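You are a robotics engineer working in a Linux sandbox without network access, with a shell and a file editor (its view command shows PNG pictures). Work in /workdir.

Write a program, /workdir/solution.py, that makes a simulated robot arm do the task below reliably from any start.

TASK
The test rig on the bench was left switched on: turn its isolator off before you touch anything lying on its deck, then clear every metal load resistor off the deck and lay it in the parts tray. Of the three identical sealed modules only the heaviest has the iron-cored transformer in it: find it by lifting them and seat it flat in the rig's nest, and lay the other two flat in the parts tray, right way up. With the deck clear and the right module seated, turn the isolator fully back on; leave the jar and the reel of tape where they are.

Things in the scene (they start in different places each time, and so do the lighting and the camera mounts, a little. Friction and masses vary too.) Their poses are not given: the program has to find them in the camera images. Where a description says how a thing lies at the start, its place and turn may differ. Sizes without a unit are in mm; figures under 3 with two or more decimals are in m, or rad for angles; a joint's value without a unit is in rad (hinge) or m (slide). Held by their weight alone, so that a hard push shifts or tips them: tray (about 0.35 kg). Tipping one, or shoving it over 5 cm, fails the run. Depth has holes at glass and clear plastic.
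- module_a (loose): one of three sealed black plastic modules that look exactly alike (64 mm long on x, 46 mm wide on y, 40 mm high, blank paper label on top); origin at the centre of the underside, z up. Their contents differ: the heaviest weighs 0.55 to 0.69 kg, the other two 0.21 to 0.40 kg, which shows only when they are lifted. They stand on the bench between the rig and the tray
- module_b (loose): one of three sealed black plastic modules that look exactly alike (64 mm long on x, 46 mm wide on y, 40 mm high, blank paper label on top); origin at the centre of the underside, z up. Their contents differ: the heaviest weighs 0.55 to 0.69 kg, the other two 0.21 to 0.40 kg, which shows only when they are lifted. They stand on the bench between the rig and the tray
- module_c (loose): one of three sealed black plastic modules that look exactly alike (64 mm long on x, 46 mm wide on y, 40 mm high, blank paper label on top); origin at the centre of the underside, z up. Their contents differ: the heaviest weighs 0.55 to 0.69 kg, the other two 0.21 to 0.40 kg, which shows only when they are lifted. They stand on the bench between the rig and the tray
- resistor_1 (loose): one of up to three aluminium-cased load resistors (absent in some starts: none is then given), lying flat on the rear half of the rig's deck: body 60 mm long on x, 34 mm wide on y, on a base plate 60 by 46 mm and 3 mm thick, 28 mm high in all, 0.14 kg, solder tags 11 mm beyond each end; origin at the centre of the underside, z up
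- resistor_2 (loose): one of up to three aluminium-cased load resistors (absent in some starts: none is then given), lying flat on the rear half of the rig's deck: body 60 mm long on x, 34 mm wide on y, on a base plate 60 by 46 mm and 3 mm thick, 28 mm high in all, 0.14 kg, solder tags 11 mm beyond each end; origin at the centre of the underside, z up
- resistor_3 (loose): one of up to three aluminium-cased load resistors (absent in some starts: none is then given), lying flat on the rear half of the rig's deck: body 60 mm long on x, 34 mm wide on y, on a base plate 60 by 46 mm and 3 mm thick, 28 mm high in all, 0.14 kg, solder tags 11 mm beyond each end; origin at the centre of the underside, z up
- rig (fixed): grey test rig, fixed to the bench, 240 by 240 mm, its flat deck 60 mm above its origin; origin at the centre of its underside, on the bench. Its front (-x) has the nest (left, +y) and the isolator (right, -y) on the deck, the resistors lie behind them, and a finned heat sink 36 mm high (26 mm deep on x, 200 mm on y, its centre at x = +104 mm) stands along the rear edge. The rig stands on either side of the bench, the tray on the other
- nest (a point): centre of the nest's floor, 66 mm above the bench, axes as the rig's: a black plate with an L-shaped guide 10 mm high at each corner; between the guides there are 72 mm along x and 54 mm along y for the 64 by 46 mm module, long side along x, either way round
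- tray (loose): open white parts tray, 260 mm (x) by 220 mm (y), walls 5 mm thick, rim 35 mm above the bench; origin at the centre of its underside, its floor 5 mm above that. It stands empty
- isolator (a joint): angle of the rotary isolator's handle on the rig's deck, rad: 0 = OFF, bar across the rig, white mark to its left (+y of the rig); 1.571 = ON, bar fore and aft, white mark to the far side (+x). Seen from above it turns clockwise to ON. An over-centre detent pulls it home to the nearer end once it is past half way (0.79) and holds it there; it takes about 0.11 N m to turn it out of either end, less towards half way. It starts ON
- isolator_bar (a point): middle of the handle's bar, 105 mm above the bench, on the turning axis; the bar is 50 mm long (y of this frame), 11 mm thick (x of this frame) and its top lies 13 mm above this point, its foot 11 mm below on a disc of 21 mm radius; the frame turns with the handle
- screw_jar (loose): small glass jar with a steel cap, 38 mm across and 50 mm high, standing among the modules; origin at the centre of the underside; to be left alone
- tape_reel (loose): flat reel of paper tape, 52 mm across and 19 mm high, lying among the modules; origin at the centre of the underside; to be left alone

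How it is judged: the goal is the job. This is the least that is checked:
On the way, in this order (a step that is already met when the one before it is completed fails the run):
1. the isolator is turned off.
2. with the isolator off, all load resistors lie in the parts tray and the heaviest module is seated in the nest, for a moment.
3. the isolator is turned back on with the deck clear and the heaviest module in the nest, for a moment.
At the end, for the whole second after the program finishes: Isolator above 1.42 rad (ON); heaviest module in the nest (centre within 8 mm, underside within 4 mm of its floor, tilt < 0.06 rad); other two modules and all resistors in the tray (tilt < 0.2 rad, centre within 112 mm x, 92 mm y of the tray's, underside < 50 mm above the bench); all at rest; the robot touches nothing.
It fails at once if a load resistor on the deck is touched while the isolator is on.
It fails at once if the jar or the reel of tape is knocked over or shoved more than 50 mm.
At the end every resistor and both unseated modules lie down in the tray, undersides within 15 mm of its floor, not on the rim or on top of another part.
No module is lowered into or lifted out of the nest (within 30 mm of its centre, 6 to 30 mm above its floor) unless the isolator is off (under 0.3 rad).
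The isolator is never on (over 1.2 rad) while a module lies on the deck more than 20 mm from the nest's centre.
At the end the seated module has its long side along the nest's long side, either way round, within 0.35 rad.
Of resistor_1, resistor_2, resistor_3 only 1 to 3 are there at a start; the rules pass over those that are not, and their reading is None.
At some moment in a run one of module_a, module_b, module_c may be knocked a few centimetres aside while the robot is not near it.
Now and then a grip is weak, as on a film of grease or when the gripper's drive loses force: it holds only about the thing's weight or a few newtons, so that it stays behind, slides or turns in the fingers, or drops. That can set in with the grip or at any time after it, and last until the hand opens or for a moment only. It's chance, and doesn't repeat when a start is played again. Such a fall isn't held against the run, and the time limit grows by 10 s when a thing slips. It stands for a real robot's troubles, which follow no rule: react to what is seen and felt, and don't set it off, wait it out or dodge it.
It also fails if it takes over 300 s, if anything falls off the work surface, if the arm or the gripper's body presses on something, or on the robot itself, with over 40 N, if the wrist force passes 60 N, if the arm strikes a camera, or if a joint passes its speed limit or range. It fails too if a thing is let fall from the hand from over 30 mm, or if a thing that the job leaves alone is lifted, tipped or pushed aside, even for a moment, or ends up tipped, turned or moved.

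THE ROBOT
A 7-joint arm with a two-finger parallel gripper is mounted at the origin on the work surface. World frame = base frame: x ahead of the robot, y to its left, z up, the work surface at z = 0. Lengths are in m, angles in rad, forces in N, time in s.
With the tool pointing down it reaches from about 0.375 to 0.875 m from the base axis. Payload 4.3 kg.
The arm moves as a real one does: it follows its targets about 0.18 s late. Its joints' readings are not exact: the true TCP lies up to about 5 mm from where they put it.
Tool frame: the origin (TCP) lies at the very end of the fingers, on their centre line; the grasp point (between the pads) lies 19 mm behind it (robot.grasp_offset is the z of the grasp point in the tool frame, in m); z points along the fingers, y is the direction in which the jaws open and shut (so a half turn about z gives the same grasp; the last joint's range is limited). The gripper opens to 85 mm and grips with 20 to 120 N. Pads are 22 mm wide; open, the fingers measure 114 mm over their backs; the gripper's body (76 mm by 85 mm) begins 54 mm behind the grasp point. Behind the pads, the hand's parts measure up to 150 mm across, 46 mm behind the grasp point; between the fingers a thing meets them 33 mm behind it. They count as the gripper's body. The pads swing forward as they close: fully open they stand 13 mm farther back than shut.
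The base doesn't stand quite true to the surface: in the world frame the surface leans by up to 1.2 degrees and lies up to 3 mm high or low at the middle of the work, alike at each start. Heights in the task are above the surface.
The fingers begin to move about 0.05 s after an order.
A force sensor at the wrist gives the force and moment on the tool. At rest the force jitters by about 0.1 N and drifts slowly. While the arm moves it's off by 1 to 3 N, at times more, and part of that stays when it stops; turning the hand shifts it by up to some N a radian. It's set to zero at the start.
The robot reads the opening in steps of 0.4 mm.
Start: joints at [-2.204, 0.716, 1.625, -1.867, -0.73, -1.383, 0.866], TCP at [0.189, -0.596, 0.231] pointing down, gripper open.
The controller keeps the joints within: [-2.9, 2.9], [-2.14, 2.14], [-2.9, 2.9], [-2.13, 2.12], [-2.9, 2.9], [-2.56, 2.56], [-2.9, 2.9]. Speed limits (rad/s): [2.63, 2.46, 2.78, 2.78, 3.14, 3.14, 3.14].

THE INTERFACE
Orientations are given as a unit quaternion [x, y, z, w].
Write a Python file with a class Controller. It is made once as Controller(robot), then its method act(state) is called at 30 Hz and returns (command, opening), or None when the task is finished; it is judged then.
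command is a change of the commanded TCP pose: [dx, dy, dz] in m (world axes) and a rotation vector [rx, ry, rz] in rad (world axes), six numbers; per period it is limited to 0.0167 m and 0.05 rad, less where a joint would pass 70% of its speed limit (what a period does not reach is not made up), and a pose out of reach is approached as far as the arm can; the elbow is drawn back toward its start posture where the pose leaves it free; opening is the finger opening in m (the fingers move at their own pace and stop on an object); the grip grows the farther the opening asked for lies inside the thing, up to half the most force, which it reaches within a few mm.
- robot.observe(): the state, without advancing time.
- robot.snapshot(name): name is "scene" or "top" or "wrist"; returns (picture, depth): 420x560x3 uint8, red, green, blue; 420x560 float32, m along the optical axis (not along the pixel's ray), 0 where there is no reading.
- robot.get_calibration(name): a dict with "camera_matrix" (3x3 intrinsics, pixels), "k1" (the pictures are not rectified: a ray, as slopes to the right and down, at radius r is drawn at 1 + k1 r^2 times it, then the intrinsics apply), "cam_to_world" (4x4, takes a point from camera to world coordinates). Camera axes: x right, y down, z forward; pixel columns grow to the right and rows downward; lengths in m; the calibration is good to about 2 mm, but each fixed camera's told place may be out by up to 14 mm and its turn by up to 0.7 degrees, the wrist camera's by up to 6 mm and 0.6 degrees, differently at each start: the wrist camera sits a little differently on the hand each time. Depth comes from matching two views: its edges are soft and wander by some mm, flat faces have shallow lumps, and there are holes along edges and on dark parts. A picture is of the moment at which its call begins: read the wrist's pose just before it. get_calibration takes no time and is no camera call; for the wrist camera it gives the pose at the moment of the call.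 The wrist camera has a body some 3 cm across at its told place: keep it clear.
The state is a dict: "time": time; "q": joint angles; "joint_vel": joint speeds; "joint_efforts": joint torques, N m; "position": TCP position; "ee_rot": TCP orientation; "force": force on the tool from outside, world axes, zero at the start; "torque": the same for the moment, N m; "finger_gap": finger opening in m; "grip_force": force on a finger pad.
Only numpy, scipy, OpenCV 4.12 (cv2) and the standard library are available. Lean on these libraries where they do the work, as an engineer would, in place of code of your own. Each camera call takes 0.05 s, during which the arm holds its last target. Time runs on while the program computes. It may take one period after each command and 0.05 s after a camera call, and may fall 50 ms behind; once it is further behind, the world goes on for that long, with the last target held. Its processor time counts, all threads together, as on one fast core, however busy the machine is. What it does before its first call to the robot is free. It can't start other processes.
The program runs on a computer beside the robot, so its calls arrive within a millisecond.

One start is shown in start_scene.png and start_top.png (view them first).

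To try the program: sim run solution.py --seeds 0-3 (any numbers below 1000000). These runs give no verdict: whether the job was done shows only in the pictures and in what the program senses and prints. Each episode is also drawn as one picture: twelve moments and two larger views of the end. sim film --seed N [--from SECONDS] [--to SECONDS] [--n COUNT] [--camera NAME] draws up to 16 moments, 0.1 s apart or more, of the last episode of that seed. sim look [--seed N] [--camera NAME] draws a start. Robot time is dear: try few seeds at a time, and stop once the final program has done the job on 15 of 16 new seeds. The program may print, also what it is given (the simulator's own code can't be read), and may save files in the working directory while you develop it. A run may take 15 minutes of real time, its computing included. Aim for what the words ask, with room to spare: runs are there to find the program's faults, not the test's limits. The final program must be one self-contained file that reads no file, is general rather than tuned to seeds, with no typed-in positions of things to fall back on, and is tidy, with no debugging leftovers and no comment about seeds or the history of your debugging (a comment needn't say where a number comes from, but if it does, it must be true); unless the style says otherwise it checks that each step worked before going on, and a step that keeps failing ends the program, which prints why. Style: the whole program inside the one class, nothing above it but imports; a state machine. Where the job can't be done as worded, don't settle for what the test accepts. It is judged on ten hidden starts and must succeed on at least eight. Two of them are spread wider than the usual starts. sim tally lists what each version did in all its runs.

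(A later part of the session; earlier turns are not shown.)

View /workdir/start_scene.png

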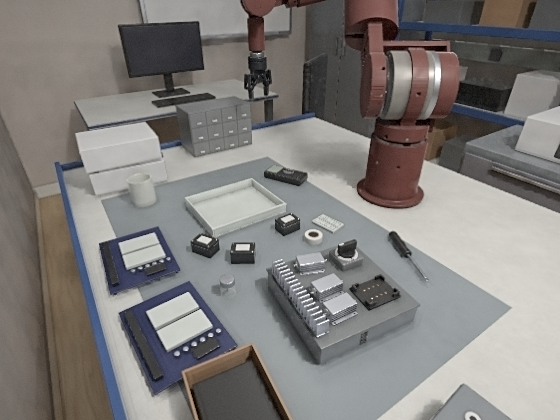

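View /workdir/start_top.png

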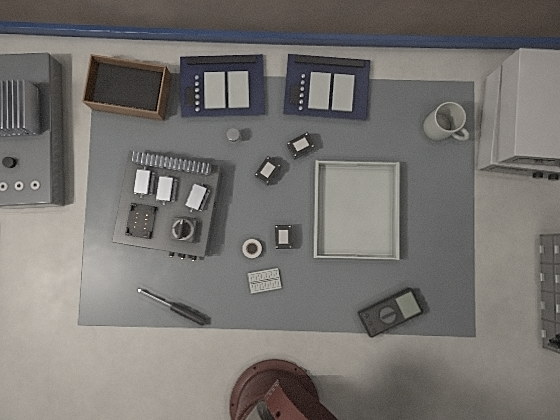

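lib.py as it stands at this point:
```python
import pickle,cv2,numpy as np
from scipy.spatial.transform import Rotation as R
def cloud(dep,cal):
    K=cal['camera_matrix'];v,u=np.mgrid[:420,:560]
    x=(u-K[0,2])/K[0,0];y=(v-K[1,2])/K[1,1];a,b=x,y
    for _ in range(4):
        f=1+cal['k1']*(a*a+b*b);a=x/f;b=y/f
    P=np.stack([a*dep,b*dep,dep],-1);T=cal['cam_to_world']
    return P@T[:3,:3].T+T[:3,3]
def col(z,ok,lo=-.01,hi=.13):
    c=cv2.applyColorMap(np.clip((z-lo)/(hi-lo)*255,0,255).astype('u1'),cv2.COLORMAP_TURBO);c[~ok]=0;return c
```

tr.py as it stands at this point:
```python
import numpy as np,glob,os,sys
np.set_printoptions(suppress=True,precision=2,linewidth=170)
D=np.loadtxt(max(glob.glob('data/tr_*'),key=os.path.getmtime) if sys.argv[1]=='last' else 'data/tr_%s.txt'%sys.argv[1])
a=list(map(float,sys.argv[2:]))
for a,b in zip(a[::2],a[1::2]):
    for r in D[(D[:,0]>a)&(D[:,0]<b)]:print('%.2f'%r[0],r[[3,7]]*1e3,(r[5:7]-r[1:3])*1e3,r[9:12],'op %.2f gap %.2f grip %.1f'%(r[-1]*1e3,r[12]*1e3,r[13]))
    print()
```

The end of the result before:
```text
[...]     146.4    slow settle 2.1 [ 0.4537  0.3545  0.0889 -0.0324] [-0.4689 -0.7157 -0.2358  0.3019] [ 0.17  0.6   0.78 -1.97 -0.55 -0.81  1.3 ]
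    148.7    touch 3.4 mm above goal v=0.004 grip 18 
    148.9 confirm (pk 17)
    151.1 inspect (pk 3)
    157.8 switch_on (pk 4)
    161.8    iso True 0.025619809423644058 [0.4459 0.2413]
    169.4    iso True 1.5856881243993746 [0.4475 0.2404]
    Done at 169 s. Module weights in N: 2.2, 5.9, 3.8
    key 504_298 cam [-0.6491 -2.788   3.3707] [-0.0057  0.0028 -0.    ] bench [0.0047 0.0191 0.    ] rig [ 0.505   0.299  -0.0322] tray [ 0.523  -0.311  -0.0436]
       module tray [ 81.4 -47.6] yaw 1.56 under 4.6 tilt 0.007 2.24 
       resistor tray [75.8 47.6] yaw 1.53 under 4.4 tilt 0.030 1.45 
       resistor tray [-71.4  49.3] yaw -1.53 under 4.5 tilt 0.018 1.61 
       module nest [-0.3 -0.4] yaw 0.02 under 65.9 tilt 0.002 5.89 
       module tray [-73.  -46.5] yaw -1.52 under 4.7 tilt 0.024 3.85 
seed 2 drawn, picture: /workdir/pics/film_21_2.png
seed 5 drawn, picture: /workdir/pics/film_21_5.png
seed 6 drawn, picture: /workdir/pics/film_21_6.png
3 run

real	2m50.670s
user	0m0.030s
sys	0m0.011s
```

```bash
cd /workdir; sed -i 's/s.uid=int(time.time()\*1000)%100000000; print(.uid.,s.uid)/s.uid=int(1e7*r.get_calibration("top")["cam_to_world"][0,3]); print("uid",s.uid); open("\/workdir\/data\/tr_%d.txt"%s.uid,"w")/' tail.txt
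cat > sh.py <<'E'
from lib import *
import sys,glob
def shots(key): return sum((pickle.load(open(f,'rb')) for f in sorted(glob.glob('data/shots_%s_*.pkl'%key))),[])
def near(key,t): return min(shots(key),key=lambda s:abs(s[0]-t))
if __name__=='__main__':
    o=[]
    for a in sys.argv[1:]:
        k,t=a.split(':');t,n,x=near(k,float(t));im=x[3][...,::-1].copy();cv2.putText(im,'%s %.1f %s'%(k,t,n),(5,20),0,.6,(0,255,255),2);o.append(im)
    while len(o)%3:o.append(o[0]*0)
    cv2.imwrite('a.png',np.vstack([np.hstack(o[i:i+3]) for i in range(0,len(o),3)]))
E
python3 sh.py 493_294:73.1 493_294:77.6 472_-303:63.9 472_-303:73 472_-303:78.5 472_-303:110 504_298:68 504_298:78.3 504_298:83.2
python3 - <<'E'
import numpy as np,pickle
np.set_printoptions(suppress=True,precision=2,linewidth=190)
for k,a,b,st in (('472_-303',62.2,66,3),('504_298',76.8,88,6),('504_298',87.3,87.8,1)):
  tr=pickle.load(open('data/run_%s.pkl'%k,'rb'))[0]
  for r in [r for r in tr if a<r['time']<b][::st]:print('%.2f'%r['time'],(r['pose'][2]*1e3).round(1),r['force'],(r['torque']*100),'op %.2f gap %.2f grip %.1f'%(r['opening']*1e3,r['finger_gap']*1e3,r['grip_force']))
  print()
E
```

View /workdir/a.png

```text
62.21 8.6 [0.26 0.05 0.01] [-0.21 -4.2  -0.68] op 46.88 gap 47.35 grip 0.0
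62.31 8.6 [ 0.52 -0.21  0.07] [-0.13 -4.06 -1.09] op 46.40 gap 46.58 grip 0.0
62.41 8.6 [ 1.21 -0.4   0.79] [ -4.38 -16.31   0.11] op 45.92 gap 46.20 grip 0.4
62.51 8.7 [0.13 0.37 3.33] [ 7.49 12.46  0.17] op 45.60 gap 45.81 grip 6.7
62.61 8.7 [ 0.78 -0.21  0.95] [-3.04 -8.8  -0.99] op 45.60 gap 45.81 grip 12.1
62.76 8.7 [ 0.95 -0.61  3.07] [-10.93  -3.59   0.27] op 45.60 gap 45.81 grip 12.5
62.86 8.9 [ 0.54  0.03 -2.4 ] [ 1.02 -4.04 -0.86] op 45.60 gap 45.81 grip 12.2
62.96 10.2 [ 0.51 -0.17 -2.35] [-1.21 -2.73 -0.17] op 45.60 gap 45.81 grip 12.2
63.06 12.9 [ 0.38 -0.29 -2.28] [-1.86 -6.15 -1.72] op 45.60 gap 45.81 grip 12.2
63.16 17.3 [ 0.71 -0.02 -2.54] [ 0.03 -4.18  0.18] op 45.60 gap 45.81 grip 12.2
63.26 22.2 [ 0.35  0.27 -2.15] [-0.74 -2.49 -0.4 ] op 0.00 gap 45.81 grip 12.2
63.36 25.0 [ 0.67 -0.05 -2.18] [-0.24 -4.48  0.29] op 0.00 gap 45.04 grip 63.5
63.46 25.6 [ 0.52 -0.13 -2.51] [-0.04 -2.69  0.28] op 0.00 gap 45.04 grip 63.5
63.56 26.1 [ 0.94 -0.07 -2.61] [ 1.34 -6.84 -1.57] op 0.00 gap 45.04 grip 63.7
63.66 26.1 [ 0.4  -0.06 -2.32] [ 0.46 -4.04 -0.85] op 0.00 gap 45.81 grip 25.7
63.76 25.5 [ 0.33 -0.35 -2.47] [ 0.23 -1.45 -1.08] op 0.00 gap 45.04 grip 68.3
63.86 24.8 [ 0.37  0.25 -2.55] [ 0.27 -2.5  -2.29] op 0.00 gap 45.04 grip 68.3
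64.01 24.4 [ 0.55 -0.04 -2.38] [-1.17 -4.57 -1.28] op 45.32 gap 45.04 grip 68.3
64.11 24.5 [ 0.48  0.03 -2.29] [ 1.2  -4.34  0.33] op 45.44 gap 45.04 grip 68.3
64.21 24.7 [ 0.44 -0.23 -2.37] [-0.38 -5.78 -1.68] op 45.56 gap 45.43 grip 27.8
64.31 24.7 [ 0.53 -0.1  -2.29] [ 1.62 -4.   -0.95] op 45.64 gap 45.81 grip 20.8
64.41 24.7 [ 0.55  0.02 -2.45] [-0.47 -2.64 -1.07] op 45.64 gap 45.81 grip 18.0
64.51 24.5 [ 0.57  0.01 -2.14] [ 0.16 -4.65 -0.31] op 45.64 gap 45.81 grip 18.0
64.61 23.6 [ 0.36 -0.11 -1.92] [ 0.96 -4.67 -0.98] op 45.64 gap 45.81 grip 18.0
64.71 22.1 [ 0.51  0.03 -2.07] [ 0.7  -5.16 -0.07] op 45.64 gap 45.81 grip 18.0
64.81 20.5 [ 0.55 -0.22 -2.23] [-0.88 -4.87 -0.58] op 45.64 gap 45.81 grip 18.0
64.91 19.0 [ 0.58  0.06 -2.2 ] [ 1.28 -5.02 -1.29] op 45.64 gap 45.81 grip 18.0
65.01 17.6 [ 0.25 -0.01 -2.41] [ 1.38 -4.38 -1.03] op 45.64 gap 45.81 grip 18.0
65.11 16.2 [ 0.43 -0.05 -2.18] [ 0.73 -5.03 -1.05] op 45.64 gap 45.81 grip 18.0
65.21 14.9 [ 0.57 -0.16 -2.  ] [ 2.45 -5.11 -2.1 ] op 45.64 gap 45.81 grip 18.0
65.31 13.1 [ 0.48 -0.34 -2.34] [ 1.32 -5.48 -1.53] op 45.64 gap 45.81 grip 18.0
65.41 11.8 [-5.49  5.97 37.86] [ 98.96 164.46  -2.4 ] op 62.00 gap 45.81 grip 22.0
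65.51 11.4 [ 0.69 -0.31  0.25] [-3.13 -5.5  -1.43] op 62.00 gap 56.59 grip 0.0
65.61 11.3 [ 0.59 -0.03  0.32] [ 0.65 -4.73 -1.86] op 62.00 gap 61.98 grip 0.0
65.71 11.2 [ 0.53 -0.24  0.29] [ 0.17 -3.61 -0.02] op 62.00 gap 61.98 grip 0.0
65.81 11.0 [0.33 0.13 0.12] [ 0.83 -4.49 -1.42] op 62.00 gap 61.98 grip 0.0
65.91 11.9 [ 1.02 -0.01 -0.57] [ 0.63 -5.6  -0.41] op 62.00 gap 61.98 grip 0.0

76.83 11.3 [0.4  0.32 0.57] [  4.4  -13.91  -1.36] op 63.76 gap 64.29 grip 0.3
77.03 11.4 [-4.66 -0.52 22.21] [-9.65 83.97  0.17] op 63.44 gap 63.91 grip 15.1
77.28 11.4 [-4.63 -0.45 22.29] [-8.02 84.11 -2.17] op 63.44 gap 63.91 grip 15.1
77.48 14.3 [ 0.19 -6.69 -3.78] [-133.03   -5.05  -15.1 ] op 63.44 gap 63.52 grip 16.3
77.68 22.8 [-0.74 -9.66 -4.47] [-194.38   19.92  -17.62] op 0.00 gap 63.52 grip 16.3
77.88 25.1 [ 1.44 -8.29 -3.04] [-158.21  -23.5   -21.38] op 0.00 gap 62.75 grip 69.0
78.08 25.2 [ 1.27 -7.96 -2.26] [-149.56  -31.07  -21.65] op 0.00 gap 62.75 grip 69.1
78.28 25.1 [ 1.75 -7.91 -1.98] [-150.47  -35.84  -22.81] op 0.00 gap 62.75 grip 69.1
78.53 25.1 [ 2.05 -8.97 -2.59] [-173.81  -37.58  -24.51] op 0.00 gap 62.75 grip 69.1
78.73 33.1 [  2.76   0.02 -46.91] [-125.14   41.34    3.63] op 0.00 gap 62.37 grip 78.8
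78.93 71.7 [-0.26 -0.96 -1.74] [ 3.59 -1.67  0.86] op 0.00 gap 62.37 grip 82.8
79.13 112.5 [-0.57  0.87 -0.81] [ 6.83  2.77 -0.77] op 0.00 gap 62.37 grip 82.9
79.33 111.5 [ 0.06  1.07 -1.44] [ 7.77  0.01 -1.41] op 0.00 gap 62.37 grip 82.9
79.53 86.1 [-0.12  0.75 -2.69] [ 2.75  0.51 -1.89] op 0.00 gap 62.37 grip 82.9
79.73 75.8 [-0.6   0.54 -2.26] [ 0.79 -0.46 -1.74] op 0.00 gap 62.37 grip 82.9
79.93 77.0 [-0.74  0.73 -1.86] [ 1.67 -0.84 -2.47] op 0.00 gap 62.37 grip 82.9
80.13 76.8 [-0.71 -0.71 -1.94] [ 2.02 -0.96 -1.2 ] op 0.00 gap 62.37 grip 82.9
80.33 76.7 [-0.31  1.07 -1.62] [ 1.58  0.38 -2.02] op 0.00 gap 62.37 grip 82.9
80.53 76.7 [-1.52  1.18 -3.3 ] [ 0.88 -1.13 -2.44] op 0.00 gap 62.37 grip 82.9
80.73 77.2 [-1.46  0.18 -1.59] [ 0.12  2.84 -2.22] op 0.00 gap 62.37 grip 82.9
80.93 78.2 [-1.17  0.16 -2.19] [ 1.42  2.65 -5.29] op 0.00 gap 62.37 grip 82.9
81.13 78.9 [-0.33 -0.78 -2.39] [-1.5   0.95 -3.33] op 0.00 gap 62.37 grip 82.9
81.33 78.6 [-1.84  0.15 -1.5 ] [ 0.68  4.14 -3.92] op 0.00 gap 62.37 grip 82.9
81.53 78.5 [-2.13 -1.53 -2.16] [-2.    5.22 -3.51] op 0.00 gap 62.37 grip 82.9
81.73 77.7 [-2.4 -0.9 -2.7] [-6.25  9.27 -3.95] op 0.00 gap 62.37 grip 82.9
81.93 78.4 [-1.89 -0.17 -2.22] [-0.87  4.08 -4.7 ] op 0.00 gap 62.37 grip 82.9
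82.18 78.6 [-1.63 -0.2  -2.26] [-1.15  3.98 -3.66] op 0.00 gap 62.37 grip 82.9
82.38 79.6 [-3.59  0.07 -3.03] [-0.1  15.28 -5.3 ] op 0.00 gap 62.37 grip 82.9
82.58 84.0 [-1.5   0.   -1.96] [-1.09  3.15 -4.36] op 0.00 gap 62.37 grip 82.9
82.78 81.8 [-1.24  0.03 -2.37] [ 0.03 -3.15 -4.92] op 0.00 gap 62.37 grip 82.9
82.98 80.6 [-1.91 -0.47 -2.11] [-1.89  4.64 -4.75] op 0.00 gap 62.37 grip 82.9
83.18 81.0 [-1.73 -0.26 -2.2 ] [-1.55  4.49 -4.47] op 0.00 gap 62.37 grip 82.9
83.43 81.2 [-1.78  0.02 -1.82] [ 0.91  5.15 -4.07] op 0.00 gap 62.37 grip 82.9
83.63 71.4 [-0.64 -0.77 -2.04] [-4.7   1.16 -4.42] op 0.00 gap 62.37 grip 82.9
83.83 52.6 [-2.19 -0.12 -3.13] [ 2.08  9.59 -4.21] op 0.00 gap 62.37 grip 82.9
84.03 52.2 [-1.74 -0.25 -2.15] [-2.66  4.56 -3.37] op 0.00 gap 62.37 grip 82.9
84.23 53.5 [-1.92 -0.32 -1.8 ] [-2.57  6.39 -5.46] op 0.00 gap 62.37 grip 82.9
84.43 54.1 [-1.8  -0.32 -2.15] [-0.12  3.6  -4.46] op 62.69 gap 62.37 grip 82.9
84.63 54.1 [-1.77 -0.19 -2.26] [-0.98  4.58 -3.97] op 62.93 gap 62.37 grip 82.9
84.83 54.4 [-1.88 -0.08 -2.21] [-0.65  5.58 -5.15] op 63.17 gap 63.14 grip 42.4
85.03 54.4 [-1.84 -0.27 -2.2 ] [ 0.33  5.5  -4.46] op 63.41 gap 63.52 grip 33.3
85.23 54.4 [-1.81 -0.25 -2.36] [-1.72  5.51 -4.69] op 63.65 gap 63.52 grip 24.7
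85.43 54.4 [-1.89 -0.31 -2.18] [-0.38  4.84 -5.14] op 63.73 gap 63.91 grip 18.9
85.63 54.4 [-1.86 -0.15 -2.37] [-0.9   5.54 -3.74] op 63.73 gap 63.91 grip 18.9
85.83 53.8 [-1.76 -0.15 -1.93] [-1.92  4.19 -4.69] op 63.73 gap 63.91 grip 18.9
86.03 47.5 [-1.81 -0.22 -1.73] [-1.03  7.29 -4.84] op 63.73 gap 63.91 grip 18.9
86.23 43.7 [-2.14 -0.12 -2.11] [-1.83  5.63 -4.51] op 63.73 gap 63.91 grip 18.9
86.43 40.7 [-2.12 -0.09 -1.83] [-1.12  6.54 -4.49] op 63.73 gap 63.91 grip 18.9
86.63 37.4 [-1.99 -0.14 -2.15] [-1.47  5.32 -3.96] op 63.73 gap 63.91 grip 18.9
86.83 34.1 [-1.96 -0.15 -1.75] [-1.93  5.78 -5.35] op 63.73 gap 63.91 grip 18.9
87.03 31.0 [-2.03 -0.37 -2.35] [-1.42  6.02 -6.86] op 63.73 gap 63.91 grip 18.9
87.23 27.7 [-1.79 -0.22 -2.11] [-0.67  4.63 -4.23] op 63.73 gap 63.91 grip 18.9
87.43 24.5 [-1.92 -0.3  -2.01] [-0.92  5.27 -5.06] op 63.73 gap 63.91 grip 18.9
87.63 22.5 [-1.77 -0.43  0.41] [-1.01  3.17 -3.4 ] op 74.00 gap 69.69 grip 0.0
87.83 22.5 [-1.88 -0.05  0.19] [-0.96  4.75 -4.77] op 74.00 gap 73.92 grip 0.0

87.33 26.1 [-1.84 -0.53 -1.94] [-0.94  5.18 -4.19] op 63.73 gap 63.91 grip 18.9
87.37 25.6 [-1.87 -0.26 -2.12] [-1.81  5.15 -3.71] op 63.73 gap 63.91 grip 18.9
87.40 25.1 [-1.97 -0.28 -2.4 ] [-2.32  4.72 -3.26] op 63.73 gap 63.91 grip 18.9
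87.43 24.5 [-1.92 -0.3  -2.01] [-0.92  5.27 -5.06] op 63.73 gap 63.91 grip 18.9
87.47 24.0 [-1.99 -0.15 -1.96] [-1.34  4.85 -3.23] op 63.73 gap 63.91 grip 18.9
87.50 23.5 [-1.61 -0.45 -0.29] [ 2.09  0.7  -5.18] op 63.73 gap 63.91 grip 19.0
87.53 23.1 [ 1.22 -1.23 10.07] [ 12.81 -37.85 -10.76] op 74.00 gap 63.91 grip 19.3
87.57 22.8 [ 0.7  -2.56 13.82] [ -1.12 -21.61  -7.81] op 74.00 gap 63.91 grip 19.0
87.60 22.6 [-2.05 -0.29 -0.03] [-0.16  8.09 -3.11] op 74.00 gap 65.06 grip 0.0
87.63 22.5 [-1.77 -0.43  0.41] [-1.01  3.17 -3.4 ] op 74.00 gap 69.69 grip 0.0
87.67 22.5 [-1.94 -0.38  0.32] [-3.21  4.26 -5.03] op 74.00 gap 73.53 grip 0.0
87.70 22.5 [-1.78 -0.09  0.09] [-0.33  4.42 -4.9 ] op 74.00 gap 73.92 grip 0.0
87.73 22.5 [-1.78 -0.28  0.25] [-0.89  4.25 -3.99] op 74.00 gap 73.92 grip 0.0
87.77 22.5 [-1.79 -0.13  0.39] [-1.43  5.49 -5.22] op 74.00 gap 73.92 grip 0.0
```

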